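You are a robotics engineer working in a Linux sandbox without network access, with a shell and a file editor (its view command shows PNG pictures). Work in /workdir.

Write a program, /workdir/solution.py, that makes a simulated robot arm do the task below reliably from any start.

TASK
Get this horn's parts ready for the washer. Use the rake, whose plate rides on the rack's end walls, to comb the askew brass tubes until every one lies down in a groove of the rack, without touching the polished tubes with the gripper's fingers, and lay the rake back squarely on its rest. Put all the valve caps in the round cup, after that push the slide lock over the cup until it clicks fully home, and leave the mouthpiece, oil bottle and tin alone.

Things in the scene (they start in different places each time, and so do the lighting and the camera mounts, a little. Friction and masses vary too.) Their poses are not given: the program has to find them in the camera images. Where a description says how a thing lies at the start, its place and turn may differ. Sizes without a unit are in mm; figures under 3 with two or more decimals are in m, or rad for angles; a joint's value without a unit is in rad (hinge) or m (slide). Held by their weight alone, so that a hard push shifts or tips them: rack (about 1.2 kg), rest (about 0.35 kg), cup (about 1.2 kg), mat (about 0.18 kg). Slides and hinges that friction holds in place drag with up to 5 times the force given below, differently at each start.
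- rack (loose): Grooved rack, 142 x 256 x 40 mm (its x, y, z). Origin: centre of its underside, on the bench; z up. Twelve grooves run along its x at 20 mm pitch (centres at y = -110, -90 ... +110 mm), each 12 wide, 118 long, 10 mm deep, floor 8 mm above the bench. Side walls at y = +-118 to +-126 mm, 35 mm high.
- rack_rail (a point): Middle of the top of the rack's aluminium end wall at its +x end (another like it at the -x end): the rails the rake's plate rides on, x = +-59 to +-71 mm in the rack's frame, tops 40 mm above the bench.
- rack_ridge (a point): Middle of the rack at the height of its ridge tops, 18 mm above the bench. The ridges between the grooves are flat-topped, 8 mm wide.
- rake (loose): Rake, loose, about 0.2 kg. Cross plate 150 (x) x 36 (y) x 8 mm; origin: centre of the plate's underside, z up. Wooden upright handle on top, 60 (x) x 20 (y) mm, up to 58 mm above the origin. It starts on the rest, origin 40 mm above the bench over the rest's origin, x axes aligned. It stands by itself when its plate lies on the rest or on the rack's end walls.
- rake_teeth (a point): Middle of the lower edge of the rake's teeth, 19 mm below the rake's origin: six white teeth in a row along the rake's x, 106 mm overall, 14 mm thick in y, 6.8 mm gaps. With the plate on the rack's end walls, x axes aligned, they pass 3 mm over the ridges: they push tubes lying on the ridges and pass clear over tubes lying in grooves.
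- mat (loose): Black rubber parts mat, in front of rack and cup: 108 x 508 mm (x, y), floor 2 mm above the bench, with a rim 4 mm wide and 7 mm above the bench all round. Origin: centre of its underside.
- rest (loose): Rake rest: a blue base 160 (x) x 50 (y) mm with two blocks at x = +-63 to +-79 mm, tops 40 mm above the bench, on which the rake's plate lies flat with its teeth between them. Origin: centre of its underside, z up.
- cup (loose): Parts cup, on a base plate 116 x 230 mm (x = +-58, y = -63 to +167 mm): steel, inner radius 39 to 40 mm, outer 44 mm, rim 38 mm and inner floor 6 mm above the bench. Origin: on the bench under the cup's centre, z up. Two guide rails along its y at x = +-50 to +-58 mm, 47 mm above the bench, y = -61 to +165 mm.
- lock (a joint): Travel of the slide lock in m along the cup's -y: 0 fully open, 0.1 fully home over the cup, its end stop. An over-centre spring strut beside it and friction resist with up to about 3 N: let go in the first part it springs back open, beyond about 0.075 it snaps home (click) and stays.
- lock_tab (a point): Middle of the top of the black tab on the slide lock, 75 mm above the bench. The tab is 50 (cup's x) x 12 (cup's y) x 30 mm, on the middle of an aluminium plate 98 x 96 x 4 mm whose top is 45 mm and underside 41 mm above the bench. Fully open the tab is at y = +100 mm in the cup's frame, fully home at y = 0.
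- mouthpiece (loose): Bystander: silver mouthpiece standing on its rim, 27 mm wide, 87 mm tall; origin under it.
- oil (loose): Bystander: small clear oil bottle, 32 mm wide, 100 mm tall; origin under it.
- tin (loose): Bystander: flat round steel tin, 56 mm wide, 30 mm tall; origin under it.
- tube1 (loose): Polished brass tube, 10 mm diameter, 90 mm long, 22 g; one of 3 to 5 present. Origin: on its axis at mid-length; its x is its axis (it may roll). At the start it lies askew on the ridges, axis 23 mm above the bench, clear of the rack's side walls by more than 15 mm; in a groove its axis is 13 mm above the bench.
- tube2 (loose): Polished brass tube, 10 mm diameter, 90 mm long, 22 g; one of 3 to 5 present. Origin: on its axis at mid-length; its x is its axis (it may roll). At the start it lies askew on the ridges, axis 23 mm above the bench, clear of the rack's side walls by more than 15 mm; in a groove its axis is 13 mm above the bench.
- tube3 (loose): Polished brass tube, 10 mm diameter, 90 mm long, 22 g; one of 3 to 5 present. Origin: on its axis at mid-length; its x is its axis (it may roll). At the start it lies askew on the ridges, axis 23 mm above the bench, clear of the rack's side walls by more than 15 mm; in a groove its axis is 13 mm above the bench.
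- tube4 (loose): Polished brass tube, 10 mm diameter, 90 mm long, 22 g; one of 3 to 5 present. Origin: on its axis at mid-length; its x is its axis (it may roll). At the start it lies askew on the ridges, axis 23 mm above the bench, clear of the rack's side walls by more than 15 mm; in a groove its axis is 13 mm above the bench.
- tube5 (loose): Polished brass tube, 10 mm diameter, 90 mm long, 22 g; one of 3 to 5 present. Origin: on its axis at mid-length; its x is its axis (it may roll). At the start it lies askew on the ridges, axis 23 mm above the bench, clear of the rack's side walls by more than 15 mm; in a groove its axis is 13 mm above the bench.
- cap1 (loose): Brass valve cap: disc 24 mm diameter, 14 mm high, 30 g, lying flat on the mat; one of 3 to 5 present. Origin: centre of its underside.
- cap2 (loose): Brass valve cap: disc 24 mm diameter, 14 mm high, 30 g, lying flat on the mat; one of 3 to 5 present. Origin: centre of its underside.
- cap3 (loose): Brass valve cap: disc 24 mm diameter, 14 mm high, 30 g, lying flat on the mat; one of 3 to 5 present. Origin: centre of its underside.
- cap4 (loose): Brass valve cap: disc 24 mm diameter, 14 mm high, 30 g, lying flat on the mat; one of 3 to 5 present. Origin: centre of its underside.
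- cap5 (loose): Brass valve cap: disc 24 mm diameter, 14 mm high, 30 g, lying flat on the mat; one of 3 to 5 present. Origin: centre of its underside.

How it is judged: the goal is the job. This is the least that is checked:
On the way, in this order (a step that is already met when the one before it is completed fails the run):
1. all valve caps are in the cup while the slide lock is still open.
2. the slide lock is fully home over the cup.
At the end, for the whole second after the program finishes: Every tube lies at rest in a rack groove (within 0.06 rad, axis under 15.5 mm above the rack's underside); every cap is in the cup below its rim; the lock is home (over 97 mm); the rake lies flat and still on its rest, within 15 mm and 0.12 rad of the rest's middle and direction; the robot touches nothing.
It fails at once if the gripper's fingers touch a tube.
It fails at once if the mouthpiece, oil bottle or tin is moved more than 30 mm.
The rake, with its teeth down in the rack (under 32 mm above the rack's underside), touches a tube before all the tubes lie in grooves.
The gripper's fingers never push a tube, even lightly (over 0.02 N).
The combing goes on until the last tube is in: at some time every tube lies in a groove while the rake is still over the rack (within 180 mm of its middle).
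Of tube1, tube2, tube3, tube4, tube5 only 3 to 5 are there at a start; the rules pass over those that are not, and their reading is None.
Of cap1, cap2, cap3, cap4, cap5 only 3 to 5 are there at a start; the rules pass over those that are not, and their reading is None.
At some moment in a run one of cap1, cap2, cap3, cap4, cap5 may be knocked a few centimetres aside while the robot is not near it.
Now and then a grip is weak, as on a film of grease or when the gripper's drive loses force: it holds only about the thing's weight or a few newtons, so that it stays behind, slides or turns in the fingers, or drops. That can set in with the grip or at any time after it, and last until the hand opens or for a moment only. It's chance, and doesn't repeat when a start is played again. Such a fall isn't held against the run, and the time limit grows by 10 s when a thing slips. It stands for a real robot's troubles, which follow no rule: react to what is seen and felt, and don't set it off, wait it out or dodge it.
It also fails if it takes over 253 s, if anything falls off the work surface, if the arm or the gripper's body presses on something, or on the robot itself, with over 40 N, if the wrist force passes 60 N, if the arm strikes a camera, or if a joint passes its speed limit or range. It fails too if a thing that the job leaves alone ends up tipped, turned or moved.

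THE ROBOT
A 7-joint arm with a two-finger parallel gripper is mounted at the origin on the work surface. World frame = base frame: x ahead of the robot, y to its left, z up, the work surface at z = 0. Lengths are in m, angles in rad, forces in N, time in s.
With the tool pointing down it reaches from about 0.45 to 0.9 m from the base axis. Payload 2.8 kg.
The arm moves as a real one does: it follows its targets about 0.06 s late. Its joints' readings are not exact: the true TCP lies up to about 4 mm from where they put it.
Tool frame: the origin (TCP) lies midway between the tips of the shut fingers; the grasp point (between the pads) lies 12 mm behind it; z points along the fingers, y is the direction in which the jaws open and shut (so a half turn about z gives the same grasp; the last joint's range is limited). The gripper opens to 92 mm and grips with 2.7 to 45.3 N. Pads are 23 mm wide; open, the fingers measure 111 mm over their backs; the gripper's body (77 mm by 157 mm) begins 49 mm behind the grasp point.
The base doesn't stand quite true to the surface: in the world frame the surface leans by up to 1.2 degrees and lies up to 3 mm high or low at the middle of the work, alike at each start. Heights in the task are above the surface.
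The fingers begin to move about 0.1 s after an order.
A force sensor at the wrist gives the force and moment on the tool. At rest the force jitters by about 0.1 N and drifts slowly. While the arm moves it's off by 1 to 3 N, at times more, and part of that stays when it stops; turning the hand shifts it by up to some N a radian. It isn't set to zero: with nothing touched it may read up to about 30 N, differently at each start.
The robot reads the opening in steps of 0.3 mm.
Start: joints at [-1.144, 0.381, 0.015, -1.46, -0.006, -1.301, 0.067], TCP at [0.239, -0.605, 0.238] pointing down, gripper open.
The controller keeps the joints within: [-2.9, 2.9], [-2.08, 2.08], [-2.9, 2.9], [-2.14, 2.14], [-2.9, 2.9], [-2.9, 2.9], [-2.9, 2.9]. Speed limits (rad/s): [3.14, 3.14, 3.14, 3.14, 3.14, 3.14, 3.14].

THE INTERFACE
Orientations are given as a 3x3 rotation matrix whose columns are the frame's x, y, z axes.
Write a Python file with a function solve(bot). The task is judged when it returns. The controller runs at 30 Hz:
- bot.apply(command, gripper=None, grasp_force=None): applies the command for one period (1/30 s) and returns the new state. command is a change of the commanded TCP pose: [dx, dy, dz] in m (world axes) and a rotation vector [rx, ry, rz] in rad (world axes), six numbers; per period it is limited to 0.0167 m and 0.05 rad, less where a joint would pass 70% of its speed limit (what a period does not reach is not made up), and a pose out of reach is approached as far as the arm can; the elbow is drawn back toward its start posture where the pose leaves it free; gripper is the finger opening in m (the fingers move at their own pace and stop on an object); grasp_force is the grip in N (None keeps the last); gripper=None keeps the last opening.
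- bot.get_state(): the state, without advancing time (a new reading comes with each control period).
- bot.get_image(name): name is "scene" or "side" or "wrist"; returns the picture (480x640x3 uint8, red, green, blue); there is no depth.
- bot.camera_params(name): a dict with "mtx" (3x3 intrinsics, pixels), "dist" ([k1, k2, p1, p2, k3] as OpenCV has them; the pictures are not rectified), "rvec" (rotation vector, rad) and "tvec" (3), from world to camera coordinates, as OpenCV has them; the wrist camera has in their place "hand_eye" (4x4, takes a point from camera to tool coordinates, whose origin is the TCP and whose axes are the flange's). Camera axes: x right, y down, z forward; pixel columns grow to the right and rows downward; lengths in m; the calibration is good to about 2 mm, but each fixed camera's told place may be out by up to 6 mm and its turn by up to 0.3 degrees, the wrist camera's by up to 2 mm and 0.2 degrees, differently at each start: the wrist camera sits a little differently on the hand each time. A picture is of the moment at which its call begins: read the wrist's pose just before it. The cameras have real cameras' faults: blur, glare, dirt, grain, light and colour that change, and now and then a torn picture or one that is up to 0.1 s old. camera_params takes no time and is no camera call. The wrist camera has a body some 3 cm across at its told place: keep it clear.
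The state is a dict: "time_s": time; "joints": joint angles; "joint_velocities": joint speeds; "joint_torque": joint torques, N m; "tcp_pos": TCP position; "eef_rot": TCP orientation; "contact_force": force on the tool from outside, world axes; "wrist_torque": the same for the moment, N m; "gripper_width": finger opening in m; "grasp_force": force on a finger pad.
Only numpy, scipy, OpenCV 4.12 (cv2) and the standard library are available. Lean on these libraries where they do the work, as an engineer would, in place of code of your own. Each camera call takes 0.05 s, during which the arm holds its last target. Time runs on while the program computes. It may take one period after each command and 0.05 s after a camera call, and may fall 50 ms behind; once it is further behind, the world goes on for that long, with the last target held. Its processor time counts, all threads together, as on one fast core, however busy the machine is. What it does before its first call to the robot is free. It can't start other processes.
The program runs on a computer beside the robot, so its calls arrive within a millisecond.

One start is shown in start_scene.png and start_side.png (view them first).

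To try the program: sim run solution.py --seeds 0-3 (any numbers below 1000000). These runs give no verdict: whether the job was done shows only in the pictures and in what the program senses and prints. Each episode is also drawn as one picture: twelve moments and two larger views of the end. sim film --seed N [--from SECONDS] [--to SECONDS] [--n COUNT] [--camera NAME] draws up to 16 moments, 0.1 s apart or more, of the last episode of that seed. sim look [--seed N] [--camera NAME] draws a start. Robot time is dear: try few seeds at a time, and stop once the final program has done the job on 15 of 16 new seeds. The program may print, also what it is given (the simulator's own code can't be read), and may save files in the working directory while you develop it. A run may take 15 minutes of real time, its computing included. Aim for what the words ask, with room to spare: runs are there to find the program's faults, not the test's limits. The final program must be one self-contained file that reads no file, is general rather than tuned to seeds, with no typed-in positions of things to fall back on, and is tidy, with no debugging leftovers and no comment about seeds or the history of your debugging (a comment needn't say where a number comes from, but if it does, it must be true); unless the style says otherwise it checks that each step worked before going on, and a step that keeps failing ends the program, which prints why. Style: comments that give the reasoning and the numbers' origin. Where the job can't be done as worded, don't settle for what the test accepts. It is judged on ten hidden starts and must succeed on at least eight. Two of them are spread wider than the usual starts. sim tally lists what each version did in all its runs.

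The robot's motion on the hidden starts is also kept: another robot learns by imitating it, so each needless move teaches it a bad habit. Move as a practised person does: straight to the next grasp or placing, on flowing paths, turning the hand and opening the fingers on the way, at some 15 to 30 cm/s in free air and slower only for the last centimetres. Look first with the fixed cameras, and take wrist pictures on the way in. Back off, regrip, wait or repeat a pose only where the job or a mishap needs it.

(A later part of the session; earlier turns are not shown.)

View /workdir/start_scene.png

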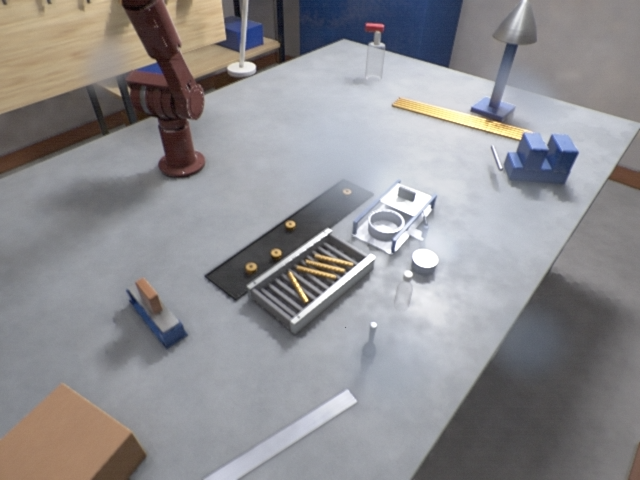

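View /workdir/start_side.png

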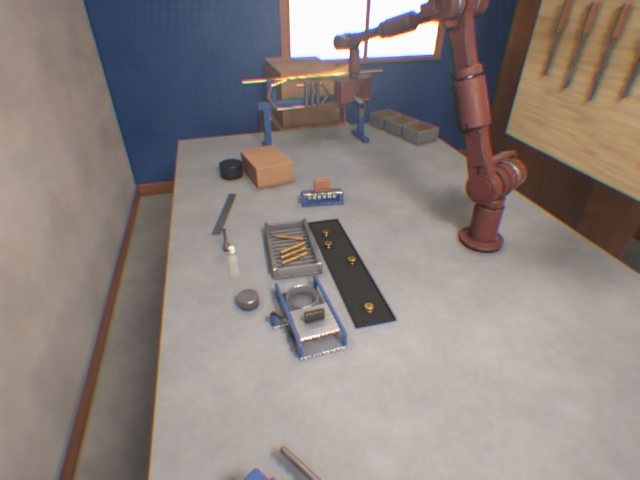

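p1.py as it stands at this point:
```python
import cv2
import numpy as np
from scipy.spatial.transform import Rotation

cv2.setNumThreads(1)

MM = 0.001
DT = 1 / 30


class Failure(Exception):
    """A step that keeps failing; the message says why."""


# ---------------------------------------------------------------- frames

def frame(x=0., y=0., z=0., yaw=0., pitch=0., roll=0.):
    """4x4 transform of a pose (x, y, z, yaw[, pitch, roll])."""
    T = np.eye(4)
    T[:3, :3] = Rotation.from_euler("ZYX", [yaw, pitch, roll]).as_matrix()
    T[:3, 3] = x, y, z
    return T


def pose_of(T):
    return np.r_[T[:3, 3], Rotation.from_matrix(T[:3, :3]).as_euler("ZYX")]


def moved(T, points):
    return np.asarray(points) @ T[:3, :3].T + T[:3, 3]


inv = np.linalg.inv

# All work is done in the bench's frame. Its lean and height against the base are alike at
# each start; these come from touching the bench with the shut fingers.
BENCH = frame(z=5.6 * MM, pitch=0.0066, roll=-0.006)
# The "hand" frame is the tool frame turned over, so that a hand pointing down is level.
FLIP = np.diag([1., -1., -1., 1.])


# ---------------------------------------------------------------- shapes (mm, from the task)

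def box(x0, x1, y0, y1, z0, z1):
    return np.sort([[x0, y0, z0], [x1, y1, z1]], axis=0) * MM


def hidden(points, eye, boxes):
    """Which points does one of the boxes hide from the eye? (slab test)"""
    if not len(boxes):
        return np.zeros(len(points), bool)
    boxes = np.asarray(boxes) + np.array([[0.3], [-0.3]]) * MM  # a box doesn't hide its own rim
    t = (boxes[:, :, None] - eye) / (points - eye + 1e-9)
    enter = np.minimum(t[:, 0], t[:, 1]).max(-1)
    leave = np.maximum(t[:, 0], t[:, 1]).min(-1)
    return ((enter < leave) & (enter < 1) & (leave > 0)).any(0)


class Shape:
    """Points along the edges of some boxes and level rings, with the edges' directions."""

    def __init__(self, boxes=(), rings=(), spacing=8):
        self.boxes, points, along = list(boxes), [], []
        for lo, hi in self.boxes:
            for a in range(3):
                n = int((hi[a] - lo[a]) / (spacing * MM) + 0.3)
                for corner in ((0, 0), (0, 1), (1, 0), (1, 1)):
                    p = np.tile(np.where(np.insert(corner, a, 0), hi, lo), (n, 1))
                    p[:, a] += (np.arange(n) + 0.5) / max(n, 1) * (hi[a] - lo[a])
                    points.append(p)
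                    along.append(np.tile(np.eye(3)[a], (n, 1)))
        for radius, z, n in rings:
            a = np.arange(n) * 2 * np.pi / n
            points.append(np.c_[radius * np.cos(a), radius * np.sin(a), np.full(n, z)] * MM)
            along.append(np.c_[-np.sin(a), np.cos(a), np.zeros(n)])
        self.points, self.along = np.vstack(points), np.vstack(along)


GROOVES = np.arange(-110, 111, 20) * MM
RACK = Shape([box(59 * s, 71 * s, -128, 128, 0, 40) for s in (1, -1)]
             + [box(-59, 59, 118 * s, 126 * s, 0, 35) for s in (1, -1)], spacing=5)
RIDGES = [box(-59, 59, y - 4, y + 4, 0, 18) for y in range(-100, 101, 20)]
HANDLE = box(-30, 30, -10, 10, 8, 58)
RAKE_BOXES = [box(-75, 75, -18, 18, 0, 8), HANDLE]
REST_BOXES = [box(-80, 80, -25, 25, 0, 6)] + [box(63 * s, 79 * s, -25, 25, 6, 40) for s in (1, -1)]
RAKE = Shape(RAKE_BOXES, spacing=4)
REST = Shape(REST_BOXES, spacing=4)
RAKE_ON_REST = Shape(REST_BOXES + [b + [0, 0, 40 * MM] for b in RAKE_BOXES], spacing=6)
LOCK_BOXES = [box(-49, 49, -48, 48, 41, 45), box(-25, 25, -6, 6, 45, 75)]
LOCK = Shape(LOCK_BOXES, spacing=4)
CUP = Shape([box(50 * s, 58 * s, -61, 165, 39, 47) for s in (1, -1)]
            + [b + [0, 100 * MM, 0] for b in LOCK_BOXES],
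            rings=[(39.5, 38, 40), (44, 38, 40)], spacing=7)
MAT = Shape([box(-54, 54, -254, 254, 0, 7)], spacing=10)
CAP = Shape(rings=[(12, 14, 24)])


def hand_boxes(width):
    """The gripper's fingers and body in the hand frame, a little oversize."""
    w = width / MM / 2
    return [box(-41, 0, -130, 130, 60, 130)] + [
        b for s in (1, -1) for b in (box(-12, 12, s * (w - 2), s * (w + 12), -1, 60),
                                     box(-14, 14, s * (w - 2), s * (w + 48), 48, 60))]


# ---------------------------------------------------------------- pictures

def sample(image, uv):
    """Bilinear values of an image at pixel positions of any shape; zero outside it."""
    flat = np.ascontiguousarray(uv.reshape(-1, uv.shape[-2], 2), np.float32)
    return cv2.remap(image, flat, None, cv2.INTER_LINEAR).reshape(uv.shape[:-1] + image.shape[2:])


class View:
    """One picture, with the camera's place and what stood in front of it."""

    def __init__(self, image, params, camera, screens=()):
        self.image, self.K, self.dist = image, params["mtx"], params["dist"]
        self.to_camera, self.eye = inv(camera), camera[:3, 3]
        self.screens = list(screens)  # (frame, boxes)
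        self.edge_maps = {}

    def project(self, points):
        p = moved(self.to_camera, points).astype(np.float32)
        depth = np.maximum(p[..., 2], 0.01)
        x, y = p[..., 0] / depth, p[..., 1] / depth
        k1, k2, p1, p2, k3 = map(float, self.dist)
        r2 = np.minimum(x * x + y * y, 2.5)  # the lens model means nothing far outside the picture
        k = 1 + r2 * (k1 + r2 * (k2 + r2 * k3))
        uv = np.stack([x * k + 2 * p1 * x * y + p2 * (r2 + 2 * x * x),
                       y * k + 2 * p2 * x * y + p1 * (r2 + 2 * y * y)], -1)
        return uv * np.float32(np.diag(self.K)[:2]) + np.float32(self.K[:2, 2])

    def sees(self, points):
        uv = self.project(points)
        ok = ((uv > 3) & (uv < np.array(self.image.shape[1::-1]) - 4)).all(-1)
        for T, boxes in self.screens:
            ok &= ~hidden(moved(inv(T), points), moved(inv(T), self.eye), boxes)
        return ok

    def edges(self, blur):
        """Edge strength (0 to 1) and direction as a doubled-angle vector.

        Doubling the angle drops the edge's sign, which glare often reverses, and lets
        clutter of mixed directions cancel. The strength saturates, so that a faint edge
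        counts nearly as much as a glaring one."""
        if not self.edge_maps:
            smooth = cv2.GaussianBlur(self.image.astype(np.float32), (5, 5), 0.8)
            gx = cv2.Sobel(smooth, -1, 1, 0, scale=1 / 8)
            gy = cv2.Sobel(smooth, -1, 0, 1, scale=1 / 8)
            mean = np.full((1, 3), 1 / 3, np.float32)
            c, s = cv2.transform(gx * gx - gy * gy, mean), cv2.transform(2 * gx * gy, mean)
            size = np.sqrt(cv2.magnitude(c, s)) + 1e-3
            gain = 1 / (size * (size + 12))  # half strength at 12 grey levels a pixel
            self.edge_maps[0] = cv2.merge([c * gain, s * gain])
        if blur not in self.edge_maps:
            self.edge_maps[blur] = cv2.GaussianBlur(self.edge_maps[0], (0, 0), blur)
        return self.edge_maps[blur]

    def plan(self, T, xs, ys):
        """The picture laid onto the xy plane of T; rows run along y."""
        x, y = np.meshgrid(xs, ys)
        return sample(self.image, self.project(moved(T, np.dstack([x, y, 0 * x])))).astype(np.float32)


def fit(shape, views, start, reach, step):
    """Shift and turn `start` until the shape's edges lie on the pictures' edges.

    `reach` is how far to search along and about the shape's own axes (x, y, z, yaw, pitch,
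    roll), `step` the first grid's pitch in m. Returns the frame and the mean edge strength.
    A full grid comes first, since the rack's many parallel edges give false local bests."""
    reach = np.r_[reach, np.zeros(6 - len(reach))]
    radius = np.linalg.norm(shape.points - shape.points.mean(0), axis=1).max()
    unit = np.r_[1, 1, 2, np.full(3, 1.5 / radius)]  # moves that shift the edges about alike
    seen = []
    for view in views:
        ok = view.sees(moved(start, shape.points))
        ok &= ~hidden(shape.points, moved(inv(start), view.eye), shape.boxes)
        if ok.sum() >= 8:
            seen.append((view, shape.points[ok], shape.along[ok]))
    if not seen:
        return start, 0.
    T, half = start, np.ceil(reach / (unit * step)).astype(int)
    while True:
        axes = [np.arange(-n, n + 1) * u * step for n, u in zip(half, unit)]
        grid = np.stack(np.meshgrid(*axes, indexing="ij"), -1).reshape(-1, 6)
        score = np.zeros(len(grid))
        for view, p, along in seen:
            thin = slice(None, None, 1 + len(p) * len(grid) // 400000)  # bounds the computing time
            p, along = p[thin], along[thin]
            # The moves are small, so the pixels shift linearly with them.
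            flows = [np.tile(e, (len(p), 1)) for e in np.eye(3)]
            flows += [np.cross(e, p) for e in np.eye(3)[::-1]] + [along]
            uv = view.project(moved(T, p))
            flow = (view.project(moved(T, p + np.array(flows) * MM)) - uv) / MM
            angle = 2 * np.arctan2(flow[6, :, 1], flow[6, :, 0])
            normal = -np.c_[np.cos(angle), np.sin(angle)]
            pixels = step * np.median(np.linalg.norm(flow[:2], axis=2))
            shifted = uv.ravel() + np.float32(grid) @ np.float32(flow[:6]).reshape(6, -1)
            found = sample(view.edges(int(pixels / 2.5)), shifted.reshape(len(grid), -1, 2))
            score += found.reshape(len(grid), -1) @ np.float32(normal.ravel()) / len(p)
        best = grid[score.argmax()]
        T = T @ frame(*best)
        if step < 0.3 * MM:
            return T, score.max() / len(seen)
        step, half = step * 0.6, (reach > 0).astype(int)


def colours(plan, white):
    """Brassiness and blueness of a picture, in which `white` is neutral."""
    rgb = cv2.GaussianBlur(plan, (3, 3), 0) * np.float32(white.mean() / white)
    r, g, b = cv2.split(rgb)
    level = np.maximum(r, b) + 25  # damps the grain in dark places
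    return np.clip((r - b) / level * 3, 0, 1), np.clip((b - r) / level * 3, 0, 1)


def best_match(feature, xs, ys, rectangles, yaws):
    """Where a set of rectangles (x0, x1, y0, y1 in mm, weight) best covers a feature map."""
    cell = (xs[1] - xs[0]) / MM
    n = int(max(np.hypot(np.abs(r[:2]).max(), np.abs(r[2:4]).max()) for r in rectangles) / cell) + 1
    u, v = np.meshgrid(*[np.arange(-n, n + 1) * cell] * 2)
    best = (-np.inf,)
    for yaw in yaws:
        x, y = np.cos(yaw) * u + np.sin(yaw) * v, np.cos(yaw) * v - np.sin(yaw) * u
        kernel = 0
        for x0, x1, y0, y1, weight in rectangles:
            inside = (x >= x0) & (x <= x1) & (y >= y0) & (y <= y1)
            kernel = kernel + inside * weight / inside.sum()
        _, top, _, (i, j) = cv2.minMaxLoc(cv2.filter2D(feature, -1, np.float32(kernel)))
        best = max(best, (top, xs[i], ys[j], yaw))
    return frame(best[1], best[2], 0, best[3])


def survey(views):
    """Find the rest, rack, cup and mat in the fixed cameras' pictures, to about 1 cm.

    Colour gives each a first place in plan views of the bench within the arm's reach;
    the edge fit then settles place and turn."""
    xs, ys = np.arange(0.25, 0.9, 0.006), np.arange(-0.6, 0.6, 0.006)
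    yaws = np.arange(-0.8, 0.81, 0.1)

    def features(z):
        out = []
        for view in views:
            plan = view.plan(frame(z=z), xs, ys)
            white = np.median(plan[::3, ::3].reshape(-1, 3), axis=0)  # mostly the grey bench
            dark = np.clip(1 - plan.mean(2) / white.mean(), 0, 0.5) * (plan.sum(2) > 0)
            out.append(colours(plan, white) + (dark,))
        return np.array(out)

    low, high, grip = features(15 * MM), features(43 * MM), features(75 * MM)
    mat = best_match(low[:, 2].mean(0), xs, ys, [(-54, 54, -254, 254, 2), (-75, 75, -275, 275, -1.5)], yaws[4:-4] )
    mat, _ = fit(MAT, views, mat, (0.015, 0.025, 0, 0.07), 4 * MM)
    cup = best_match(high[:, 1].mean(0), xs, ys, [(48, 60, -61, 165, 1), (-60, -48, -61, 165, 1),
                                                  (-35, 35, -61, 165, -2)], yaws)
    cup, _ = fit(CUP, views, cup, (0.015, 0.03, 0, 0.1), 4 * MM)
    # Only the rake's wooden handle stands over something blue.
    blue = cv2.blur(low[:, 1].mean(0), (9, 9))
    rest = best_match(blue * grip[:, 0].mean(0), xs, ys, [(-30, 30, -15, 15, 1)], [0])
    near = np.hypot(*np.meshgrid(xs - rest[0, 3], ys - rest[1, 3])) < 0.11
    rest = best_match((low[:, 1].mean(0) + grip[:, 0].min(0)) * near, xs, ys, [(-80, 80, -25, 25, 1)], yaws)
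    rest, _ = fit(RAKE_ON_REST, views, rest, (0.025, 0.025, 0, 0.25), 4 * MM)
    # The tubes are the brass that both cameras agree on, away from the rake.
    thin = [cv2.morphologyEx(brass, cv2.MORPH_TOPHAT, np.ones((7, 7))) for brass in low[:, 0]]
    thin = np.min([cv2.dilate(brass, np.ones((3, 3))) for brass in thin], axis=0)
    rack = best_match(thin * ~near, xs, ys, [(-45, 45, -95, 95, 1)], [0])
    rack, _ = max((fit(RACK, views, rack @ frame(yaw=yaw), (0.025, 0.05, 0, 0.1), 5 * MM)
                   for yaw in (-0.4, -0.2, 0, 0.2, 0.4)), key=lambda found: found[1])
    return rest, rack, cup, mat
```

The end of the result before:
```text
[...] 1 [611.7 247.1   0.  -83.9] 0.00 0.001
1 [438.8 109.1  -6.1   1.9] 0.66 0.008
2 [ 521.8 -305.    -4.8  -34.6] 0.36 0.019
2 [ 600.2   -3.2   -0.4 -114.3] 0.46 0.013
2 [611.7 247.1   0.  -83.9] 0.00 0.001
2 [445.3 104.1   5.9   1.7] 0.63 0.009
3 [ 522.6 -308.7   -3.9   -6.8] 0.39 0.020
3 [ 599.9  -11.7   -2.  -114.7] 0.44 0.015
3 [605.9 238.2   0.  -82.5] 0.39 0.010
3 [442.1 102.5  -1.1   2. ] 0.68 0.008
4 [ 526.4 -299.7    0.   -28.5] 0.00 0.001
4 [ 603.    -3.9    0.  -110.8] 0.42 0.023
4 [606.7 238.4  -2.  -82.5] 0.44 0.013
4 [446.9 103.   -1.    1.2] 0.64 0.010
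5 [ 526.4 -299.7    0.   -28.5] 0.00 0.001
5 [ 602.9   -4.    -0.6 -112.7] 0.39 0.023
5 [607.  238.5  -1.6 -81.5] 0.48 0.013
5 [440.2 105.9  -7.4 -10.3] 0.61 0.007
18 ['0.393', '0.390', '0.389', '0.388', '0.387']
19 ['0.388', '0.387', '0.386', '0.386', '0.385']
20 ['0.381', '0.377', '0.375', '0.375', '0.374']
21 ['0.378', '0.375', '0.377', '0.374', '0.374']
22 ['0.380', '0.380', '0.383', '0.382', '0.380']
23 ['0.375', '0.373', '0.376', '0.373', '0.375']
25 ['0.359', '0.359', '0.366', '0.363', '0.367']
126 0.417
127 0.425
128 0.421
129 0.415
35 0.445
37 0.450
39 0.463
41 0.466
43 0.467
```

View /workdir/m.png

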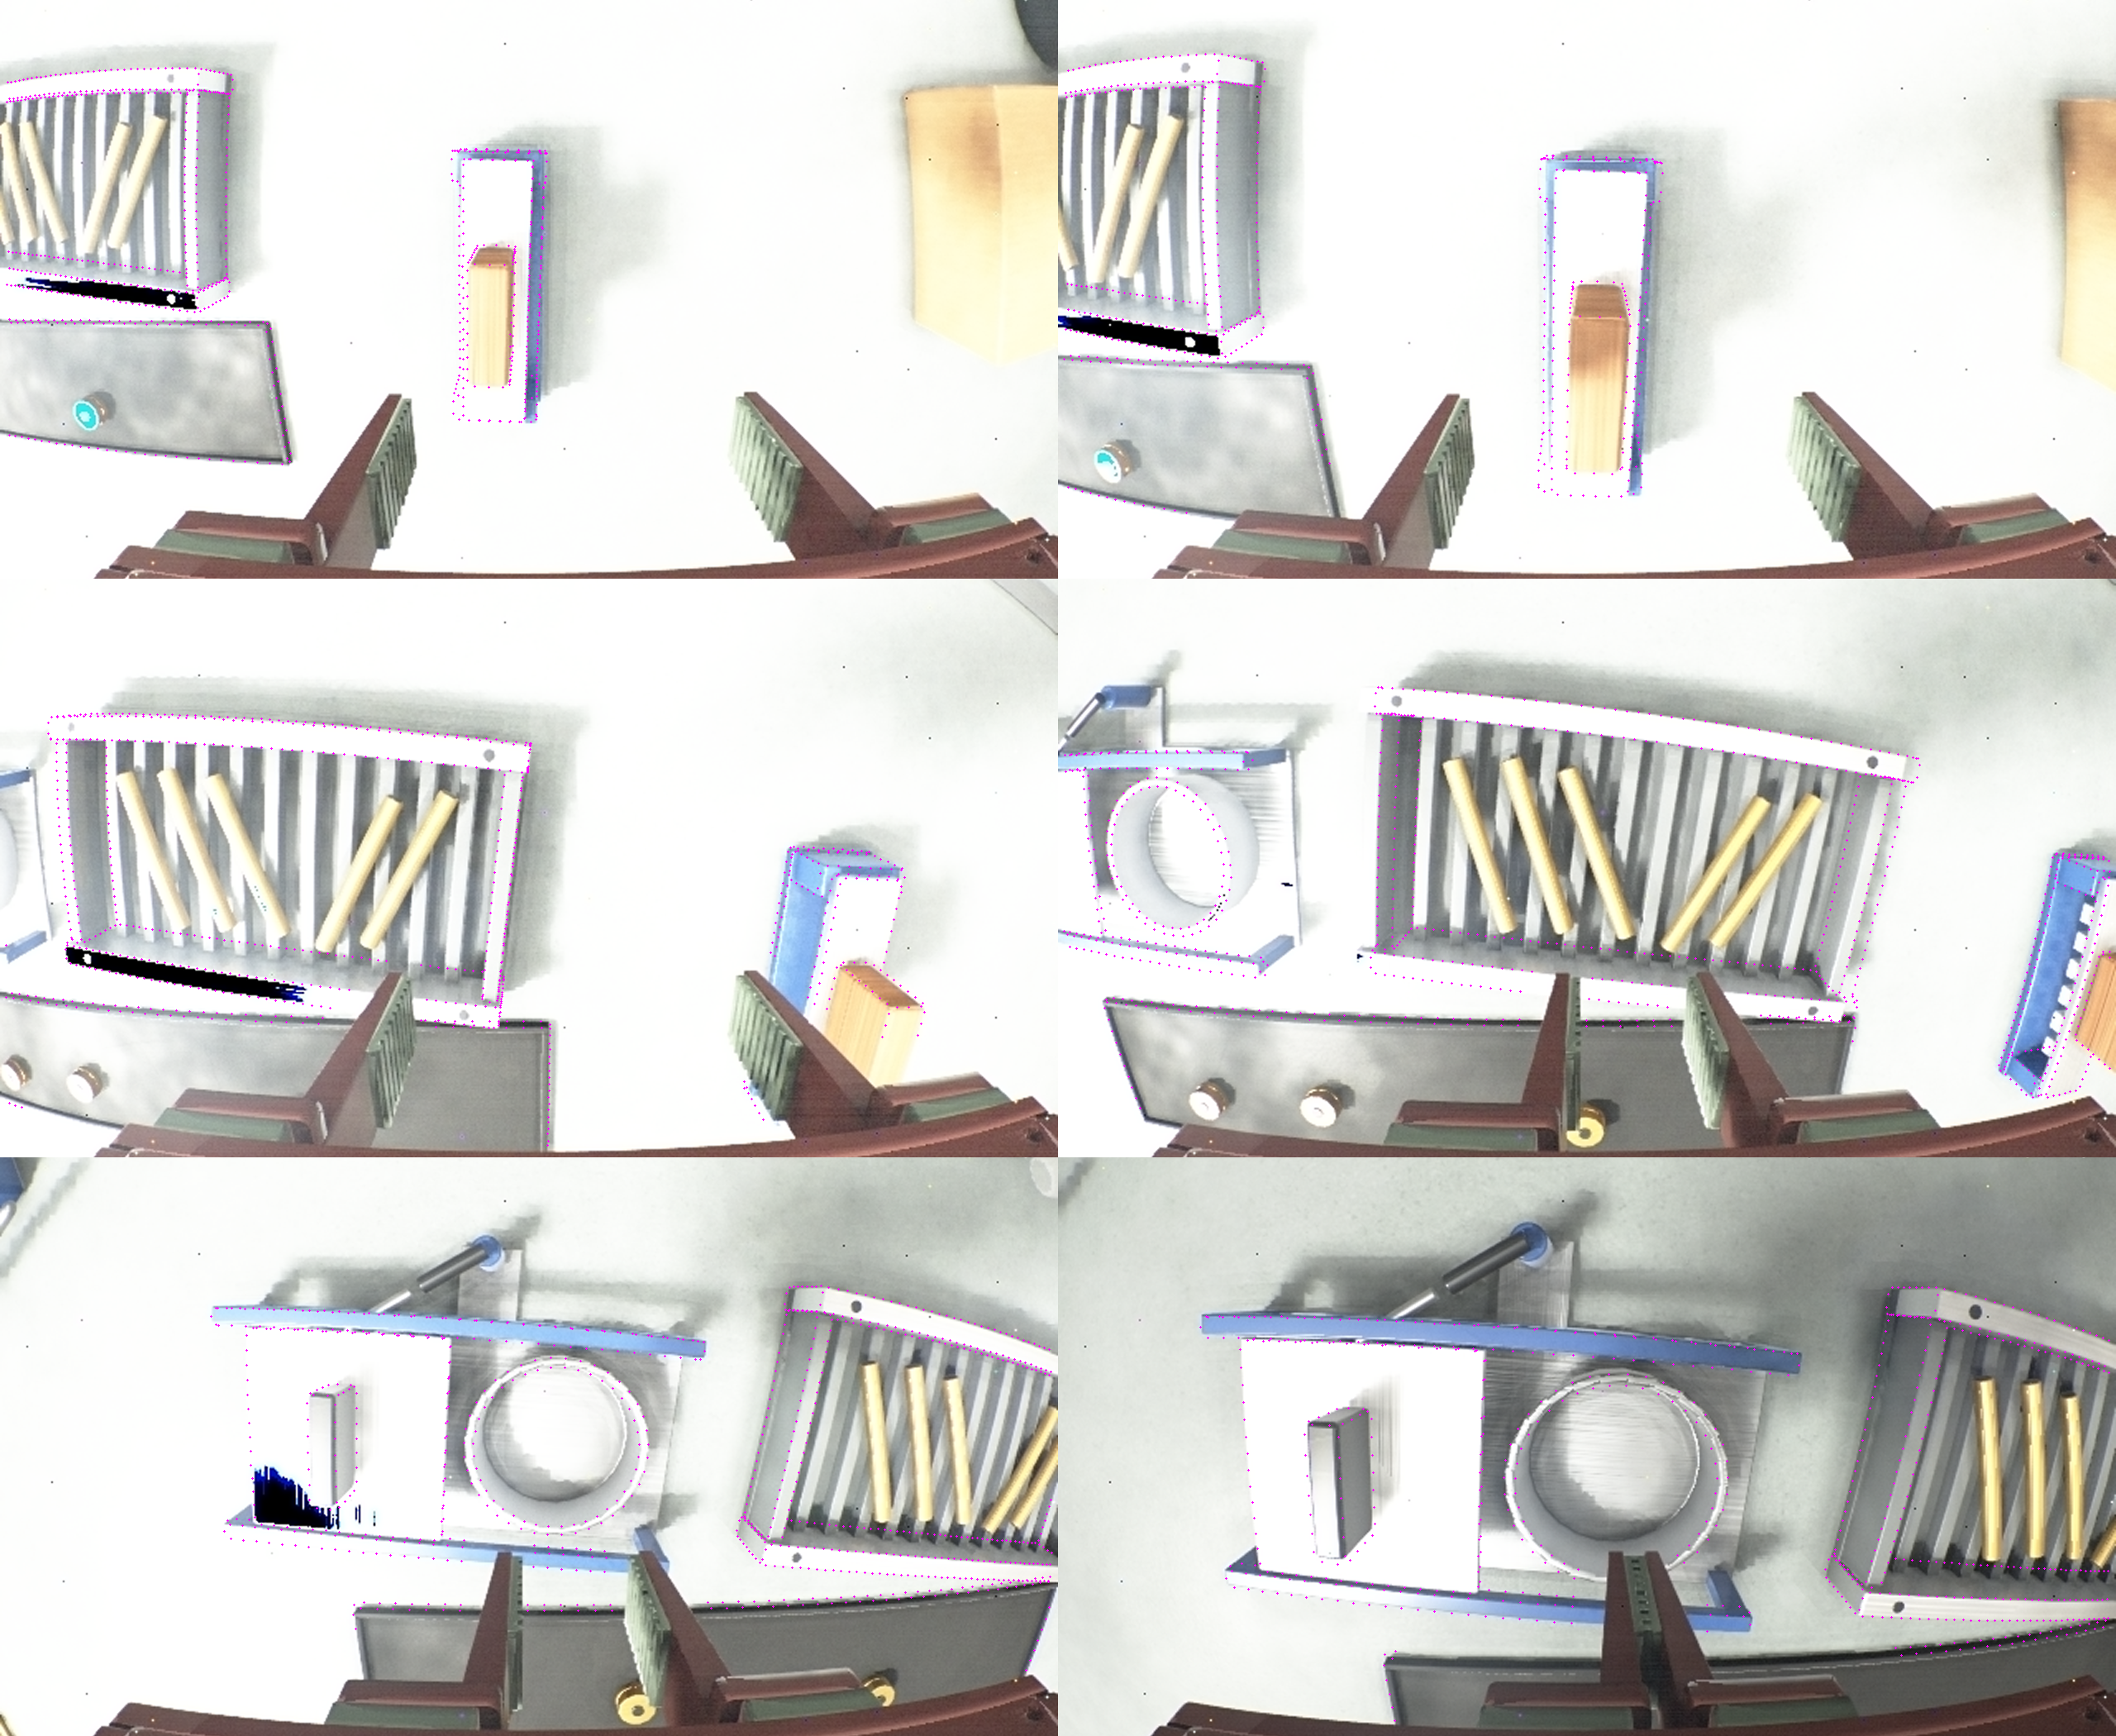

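```bash
cd /workdir; python3 - <<'E'
s=open('p1.py').read()
s=s.replace("def __init__(self, boxes=(), rings=(), spacing=8):","def __init__(self, boxes=(), rings=(), spacing=8, solid=()):")
s=s.replace("self.points, self.along = np.vstack(points), np.vstack(along)","self.points, self.along = np.vstack(points), np.vstack(along)\n        self.boxes += solid")
s=s.replace("""             + [box(-59, 59, 118 * s, 126 * s, 0, 35) for s in (1, -1)], spacing=5)
RIDGES = [box(-59, 59, y - 4, y + 4, 0, 18) for y in range(-100, 101, 20)]
""","""             + [box(-59, 59, 118 * s, 126 * s, 0, 35) for s in (1, -1)], spacing=5,
             solid=[box(-60, 60, -119, 119, 0, 17.9)])
_ridges = np.array([(x, y + s, 18) for x in range(-54, 55, 12) for y in range(-100, 101, 20) for s in (-4, 4)]) * MM
RACK.points = np.vstack([RACK.points, _ridges])
RACK.along = np.vstack([RACK.along, np.tile([1., 0, 0], (len(_ridges), 1))])
""").replace("-128, 128, 0, 40","-127.5, 127.5, 0, 40")
s=s.replace("-25, 25, 0, 6)] + [box(63 * s, 79 * s, -25, 25, 6, 40)","-25, 25, 0, 6)] + [box(63 * s, 79 * s, -22, 22, 6, 40)").replace("-61, 165, 39, 47","-61, 165, 41, 47")
s=s.replace("    rack = best_match(thin * ~near, xs","""    x, y, _ = moved(inv(mat), np.dstack(np.meshgrid(xs, ys, 0.))).transpose(2, 0, 1)
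    on_mat = (abs(x) < 0.065) & (abs(y) < 0.265)
    rack = best_match(thin * ~near * ~on_mat, xs""").replace("np.dstack(np.meshgrid(xs, ys, 0.))","np.dstack([*np.meshgrid(xs, ys), np.zeros(near.shape)])")
open('p1.py','w').write(s)
E
OMP_NUM_THREADS=1 python3 t1.py | head -45
cat > p2.py <<'E'

# ---------------------------------------------------------------- the arm

class Arm:
    """Moves the hand in overlapping smooth strokes, and keeps its readings in the bench's frame.

    A hand pose is (x, y, z, yaw, pitch, roll). The target is the sum of all strokes under
    way, so a stroke begun before the last one ends rounds the corner between them."""

    def __init__(self, bot):
        self.bot = bot
        self.cameras = {name: bot.camera_params(name) for name in ("scene", "side", "wrist")}
        self.forces = []
        self.read(bot.get_state())
        self.goal, self.sent = self.pose.copy(), self.pose.copy()
        self.targets = [self.pose.copy()] * 3
        self.strokes = []
        self.trim = np.zeros(6)
        self.servo = np.ones(6)
        self.opening = self.grip = None

    def read(self, state):
        tool = np.eye(4)
        tool[:3, :3], tool[:3, 3] = state["eef_rot"], state["tcp_pos"]
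        self.hand = inv(BENCH) @ tool @ FLIP
        self.pose = pose_of(self.hand)
        self.width, self.squeeze = state["gripper_width"], state["grasp_force"]
        self.time = state["time_s"]
        self.forces = self.forces[-9:] + [state["contact_force"]]

    def force(self, periods=2):
        return np.mean(self.forces[-periods:], axis=0)

    def look(self, name="wrist", screens=()):
        params = self.cameras[name]
        self.read(self.bot.get_state())
        if name == "wrist":
            camera = self.hand @ FLIP @ params["hand_eye"]
        else:
            T = np.eye(4)
            T[:3, :3], T[:3, 3] = cv2.Rodrigues(np.asarray(params["rvec"]))[0], params["tvec"]
            camera = inv(T @ BENCH)
        view = View(self.bot.get_image(name), params, camera,
                    [(self.hand, hand_boxes(self.width)), *screens])
        view.hand = self.hand
        return view

    def step(self):
        """One control period."""
        target = self.goal.copy()
        for stroke in self.strokes:
            stroke[1] = stroke[1][1:]
            target -= stroke[0] * stroke[1][0]
        self.strokes = [stroke for stroke in self.strokes if len(stroke[1]) > 1]
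        # Joint friction leaves the hand up to 2 mm short; a slow integrator takes that out.
        # The arm runs two periods late, and at speed its lag would swamp the error.
        if np.linalg.norm(target[:3] - self.targets[-1][:3]) < 0.12 * DT:
            error = np.clip(self.targets[-2] - self.pose, -0.003, 0.003)
            self.trim += 0.12 * self.servo * error
        self.targets = self.targets[-2:] + [target]
        old, self.sent = BENCH @ frame(*self.sent), target + self.trim
        new = BENCH @ frame(*self.sent)
        turn = Rotation.from_matrix(new[:3, :3] @ old[:3, :3].T).as_rotvec()
        self.read(self.bot.apply(np.r_[new[:3, 3] - old[:3, 3], turn], self.opening, self.grip))

    def wait(self, seconds):
        for _ in range(round(seconds / DT)):
            self.step()

    def start(self, goal, speed=0.28, ramp=0.35):
        """Begin a stroke to `goal`, which speeds up and slows down over `ramp` seconds."""
        change = np.asarray(goal, float) - self.goal
        cruise = max(np.linalg.norm(change[:3]) / speed, np.linalg.norm(change[3:]) / 0.9)
        ramp = max(min(ramp, np.sqrt(cruise * ramp)), 0.12)  # short strokes never reach full speed
        total = max(cruise, ramp) + ramp
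        t = np.linspace(0, total, round(total / DT) * 2 + 1)[1::2]
        pace = np.sin(np.pi / 2 * np.minimum(np.minimum(t, total - t) / ramp, 1)) ** 2
        self.strokes.append([change, 1 - np.r_[0, np.cumsum(pace)] / pace.sum()])
        self.goal = self.goal + change

    def remaining(self):
        return max([len(left) - 1 for _, left in self.strokes], default=0) * DT

    def run(self, lead=0., stop=None):
        """Go on until the strokes have `lead` seconds left. True if `stop()` cut them short."""
        while self.remaining() > lead + 1e-6:
            self.step()
            if stop and stop():
                self.halt()
                return True
        return False

    def halt(self):
        self.goal, self.strokes = self.targets[-1].copy(), []

    def move(self, goal, speed=0.28, lead=0., stop=None):
        self.start(goal, speed)
        return self.run(lead, stop)
E
cat > rec.py <<'E'

import pickle as _pk
class Rec:
    def __init__(s,bot): s.b=bot;s.log=[];s.im=[];s.cp={n:bot.camera_params(n) for n in('scene','side','wrist')}
    def apply(s,*a):
        r=s.b.apply(*a);s.log.append((a,r));return r
    def get_state(s): s.last=s.b.get_state();return s.last
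    def camera_params(s,n): return s.cp[n]
    def get_image(s,n):
        im=s.b.get_image(n);s.im.append((n,s.last,im));return im
_solve=solve
def solve(bot):
    np.set_printoptions(precision=1,suppress=True,linewidth=170)
    r=Rec(bot)
    try:_solve(r)
    finally:
        k='%d'%int(abs(r.cp['scene']['tvec'][0])*1e7);print('key',k)
        _pk.dump(dict(log=r.log,im=r.im,cp=r.cp),open('/workdir/r/%s.pkl'%k,'wb'))
E
mkdir -p r; cat > e1.py <<'E'

def solve(bot):
    arm=Arm(bot)
    rest,rack,cup,mat=survey([arm.look(n) for n in('scene','side')])
    arm.opening=.05
    arm.move(pose_of(rest@frame(z=.135)))
    v=arm.look()
    rest,sc=fit(RAKE_ON_REST,[v],rest,(.014,.014,.004,.1),2*MM);print('rest',pose_of(rest)*1e3,sc)
    rest[2,3]=0
    arm.move(pose_of(rest@frame(z=.11)),.15,lead=.15)
    arm.move(pose_of(rest@frame(z=.066)),.15);arm.wait(.1)
    arm.opening=0;arm.grip=40
    for i in range(14): arm.step();print('%.1f/%.0f'%(arm.width*1e3,arm.squeeze),end=' ')
    held=inv(arm.hand)@rest@frame(z=.04);print('\nheld',pose_of(held)*1e3)
    def to(T): return pose_of(T@inv(held))
    arm.move(to(rest@frame(z=.095)),lead=.2)
    arm.move(to(rack@frame(y=-.0,z=.095)));arm.wait(.1)
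    v=arm.look()
    T,sc=fit(RAKE,[v],arm.hand@held,(.006,.004,.006,.01,.02),1.5*MM);held=inv(arm.hand)@T;print('held',pose_of(held)*1e3,sc)
    v.screens.append((T,RAKE_BOXES))
    rack,sc=fit(RACK,[v],rack,(.014,.014,.003,.05),2*MM);print('rack',pose_of(rack)*1e3,sc);rack[2,3]=0
    held=frame(*pose_of(held)[:3])
    sg=SG
    arm.move(to(rack@frame(y=-.106*sg,z=.075)),lead=.1)
    arm.move(to(rack@frame(y=-.106*sg,z=.047)),.1);arm.look()
    f0=arm.force(3);arm.servo[2]=0
    print(arm.move(to(rack@frame(y=-.106*sg,z=.034)),.02,stop=lambda:(arm.force(1)-f0)[2]>3))
    arm.wait(.1)
    arm.start(arm.goal+np.r_[rack[:3,1]*.21*sg,0,0,0],.06)
    i=0
    while arm.remaining()>0:
        arm.step();i+=1
        f=rack[:3,:3].T@(arm.force(2)-f0)
        arm.goal[2]+=np.clip((f[2]-3)*.04*MM,-.1*MM,.1*MM)
        if i%4==0: print(pose_of(inv(rack)@arm.hand@held)*1e3,f)
        if i%10==0: arm.look()
        if -f[1]*sg>14: arm.halt()
    arm.servo[2]=1
    arm.move(arm.goal+np.r_[-rack[:3,1]*.003*sg,0,0,0])
    arm.move(arm.goal+[0,0,.05,0,0,0]);arm.look();arm.look('scene');arm.look('side')
E
(cat p1.py p2.py; echo SG=1; cat e1.py rec.py) > dev.py; sim run dev.py --seeds 0
```

```text
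0.32 [ 486.8 -377.  -169.6] [ 604.3 -124.7   67.5] [605.7 103.6 -10.1] [460.3 -35.3  11.5]
0.30 [ 410.6 -375.6 -244.1] [ 587.  -137.9 -105.1] [592.8 105.7  42.2] [438.  -38.4  -2.3]
0.29 [ 542.1 -317.  -296.5] [633.2 -39.7 -52.6] [613.  198.2 -33.9] [473.5  50.3   6.4]
0.26 [ 433.  -334.9  -59.5] [ 622.7  -36.9 -114.3] [ 635.8  206.2 -113.1] [478.7  49.1   0.7]
0.26 [ 619.1 -264.6 -236. ] [ 606.9   10.5 -121. ] [593.4 268.7 -77.1] [446.  113.6  -5.2]
0.25 [ 407.8 -248.2 -253.9] [619.6  60.3 -69.2] [611.4 278.8 -24.8] [472.5 128.1   6.3]
0.26 [ 414.6 -283.8  -52.2] [612.1 -19.8 -24.6] [ 593.8  251.9 -100. ] [452.5  89.8   8.3]
0.26 [ 503.6 -311.6 -103.2] [633.5 -49.3 -96.9] [640.  187.5  43.6] [493.9  34.7  -0. ]
0.29 [ 484.1 -418.6 -235.6] [620.3 -48.5  25.1] [628.  216.1  71.1] [475.7  61.1  -1.8]
0.29 [ 494.4 -346.5 -277. ] [603.7 -98.5 -93.6] [610.6 161.3   4.4] [465.3  22.8  -4.5]
0.29 [ 463.9 -368.2 -157.7] [621.9 -60.7 -25.4] [609.8 206.8  37.5] [470.6  41.1  -0.7]
0.28 [ 397.  -253.1 -136.2] [567.9  22.9 116.1] [562.3 270.1 -30.3] [416.5 107.4   4.3]
0.23 [ 480.  -371.    19.2] [ 639.3 -114.5  -69.2] [631.2 121.7  -8.8] [483.9 -22.3  -1.9]
0.22 [ 440.9 -354.1 -272.2] [643.2 -49.2 -48.6] [636.4 197.2  56.4] [486.5  48.    1.2]
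0.28 [ 470.8 -401.4  -16.6] [623.9 -77.4  79.2] [618.9 180.8 -28.8] [463.3  23.3   1.2]
0.25 [ 577.3 -312.4   32.5] [583.4  63.  -33.7] [571.7 316.7  74.6] [430.1 165.4   2. ]
0.22 [ 396.2 -405.8 -156.2] [ 619.2   31.1 -102. ] [613.1 268.5  55. ] [460.8 105.5  -0. ]
0.24 [ 486.1 -332.9   54.7] [658.9 -19.2  69.8] [627.3 225.6  40.6] [495.8  72.    2. ]
0.24 [ 454.  -351.6   29. ] [ 600.4 -152.   -77.4] [592.9 113.9  75.1] [440.5 -42.1   0.7]
0.23 [ 584.5 -380.8   81.7] [ 646.3 -120.4    0. ] [648.1 119.2  40.6] [499.4 -17.5  -3.1]
[ 525.9 -299.5    0.   -23.7] [ 603.7    1.6    0.  -127.5] [611.7 247.1   0.  -83.9] [448.  111.9   0.   -2.7]
0 [ 522.5 -301.9   -3.9  -26.9] 0.39 0.017
0 [ 599.2   -2.7    0.3 -118.7] 0.54 0.013
0 [611.7 247.1   0.  -83.9] 0.00 0.001
0 [438.6 110.   -7.2  -0.3] 0.67 0.008
1 [ 522.8 -301.5   -3.7  -32.8] 0.36 0.015
1 [ 599.7   -3.8    0.6 -117.9] 0.54 0.009
1 [611.7 247.1   0.  -83.9] 0.00 0.001
1 [438.8 109.1  -6.1   1.9] 0.66 0.007
2 [ 522.4 -303.    -2.4  -33.4] 0.38 0.017
2 [ 600.2   -3.2   -0.4 -113.1] 0.52 0.013
2 [611.7 247.1   0.  -83.9] 0.00 0.001
2 [445.3 104.1   5.9   1.7] 0.63 0.008
3 [ 523.8 -305.5   -0.6   -2. ] 0.40 0.017
3 [ 600.   -11.4   -1.6 -115.1] 0.44 0.013
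3 [606.  238.4  -0.4 -78.1] 0.39 0.008
3 [442.1 102.5  -1.1   2. ] 0.68 0.006
4 [ 525.9 -299.5    0.   -23.7] 0.00 0.001
4 [ 602.2   -4.2   -0.6 -115.1] 0.54 0.017
4 [607.  238.5  -2.3 -79.3] 0.44 0.008
4 [446.9 103.   -1.    1.2] 0.64 0.007
5 [ 525.9 -299.5    0.   -23.7] 0.00 0.001
5 [ 602.5   -4.2   -0.6 -115.6] 0.50 0.017
5 [607.1 238.7  -2.  -80. ] 0.48 0.008
5 [440.2 105.9  -7.4 -10.3] 0.61 0.005
seed 0: ran (14.39 s, 0.14 s of it while the program computed)
  peaks (forces smoothed over 0.04 s; joint_speed as a share of its limit): {'wrist_N': 7.93, 'joint_speed': 0.19}
  printed:
    rest [ 523.1 -301.7   -2.3  -23.7    0.     0. ] 0.37705129384994507
    50.1/0 50.1/0 50.1/0 47.0/0 41.4/0 34.0/0 26.3/0 19.8/40 19.8/40 19.8/40 19.8/40 19.8/40 19.8/40 19.8/40 
    held [ -0.7  -0.7 -26.4   0.4   0.4  -0.3]
    held [  1.5  -0.7 -27.7   0.4 -12.7  -0.3] 0.4784550666809082
    rack [ 601.1   -3.4   -0.9 -117.6    0.     0. ] 0.4750710725784302
    True
    [   1.7 -105.9   38.4    0.    -3.6   -0. ] [0.1 0.7 6.1]
    [   1.3 -104.8   38.3    5.9   -2.9   -4.2] [ 1.2 -0.4  7.7]
    [  0.3 -99.6  38.3  -3.2  -0.8  -4.9] [ 0.4 -2.3 10.5]
    [  0.1 -91.3  38.3  -6.6   0.1  -3.9] [ 0.3 -2.2  9.5]
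    [ -0.1 -82.4  38.3  -5.5   0.8  -2.9] [ 0.4 -1.4  8.4]
    [ -0.2 -73.   38.3  -2.8   1.1  -1.6] [ 0.5 -2.3  8. ]
    [ -0.5 -62.9  38.3  -1.6   1.6   0.5] [ 0.2 -1.6  6.4]
    [ -0.8 -47.2  38.3   6.2   1.7   6.1] [ 0.2 -1.   6. ]
    [ -1.3 -40.3  38.4   5.3   2.1   5.7] [ 0.4 -0.9  4. ]
    [ -1.7 -32.1  38.4   2.6   1.7   7.8] [ 0.4 -0.8  4.8]
    [ -2.3 -27.3  38.5   1.1   2.3   4.2] [ 0.3 -0.9  0.2]
    [ -1.2 -20.6  39.4   0.8   1.6   1.9] [0.7 0.1 0.4]
    [  1.  -11.5  39.3   3.9  -2.7   0.4] [ 0.3 -0.   0.1]
    [ 1.1 -6.4 38.8  0.8 -2.2 -0.2] [0.1 0.2 0.1]
    [ 0.6 -0.6 38.4 -2.8  0.  -1.1] [-0.  -0.   0.1]
    [ 0.4  9.5 38.4  0.9 -0.6 -1.1] [-0.2 -0.2  1.2]
    [ 0.9 14.5 38.4 -4.7 -1.3 -1.7] [ 0.3 -1.   2.1]
    [ 0.2 28.6 38.3  2.9 -0.9  0.2] [ 0.4 -0.5  3.6]
    [ 0.2 34.4 38.3 -0.4 -0.4  0.6] [ 0.3 -0.7  4.4]
    [ 0.4 38.2 38.3 -7.2 -0.2 -1.7] [ 0.1 -1.6  3.4]
    [-0.1 51.6 38.3 -1.6  0.4  1.7] [ 0.4 -0.9  4.1]
    [-0.4 59.2 38.3  0.4  0.8  1.1] [-0.1 -0.9  4. ]
    [-0.7 68.3 38.3  2.1  1.1  1.2] [-0.1 -0.6  3.9]
    [-0.1 72.  38.3 -2.5  0.6 -1.4] [ 0.3 -1.2  2.8]
    [-0.  81.7 38.3 -0.   0.3 -0.5] [ 0.2 -1.1  3.8]
    [-0.8 93.  38.3  5.   0.6  0.6] [ 0.3 -0.8  3.4]
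    [ 0.4 96.1 38.3 -1.8  0.2 -0.8] [ 0.8 -1.3  2.7]
    [ -0.6 106.5  38.3   5.5   0.    0.5] [0.2 0.6 2.4]
    key 3989704
seed 0 drawn, picture: /workdir/pics/film_23_0.png
1 run
```

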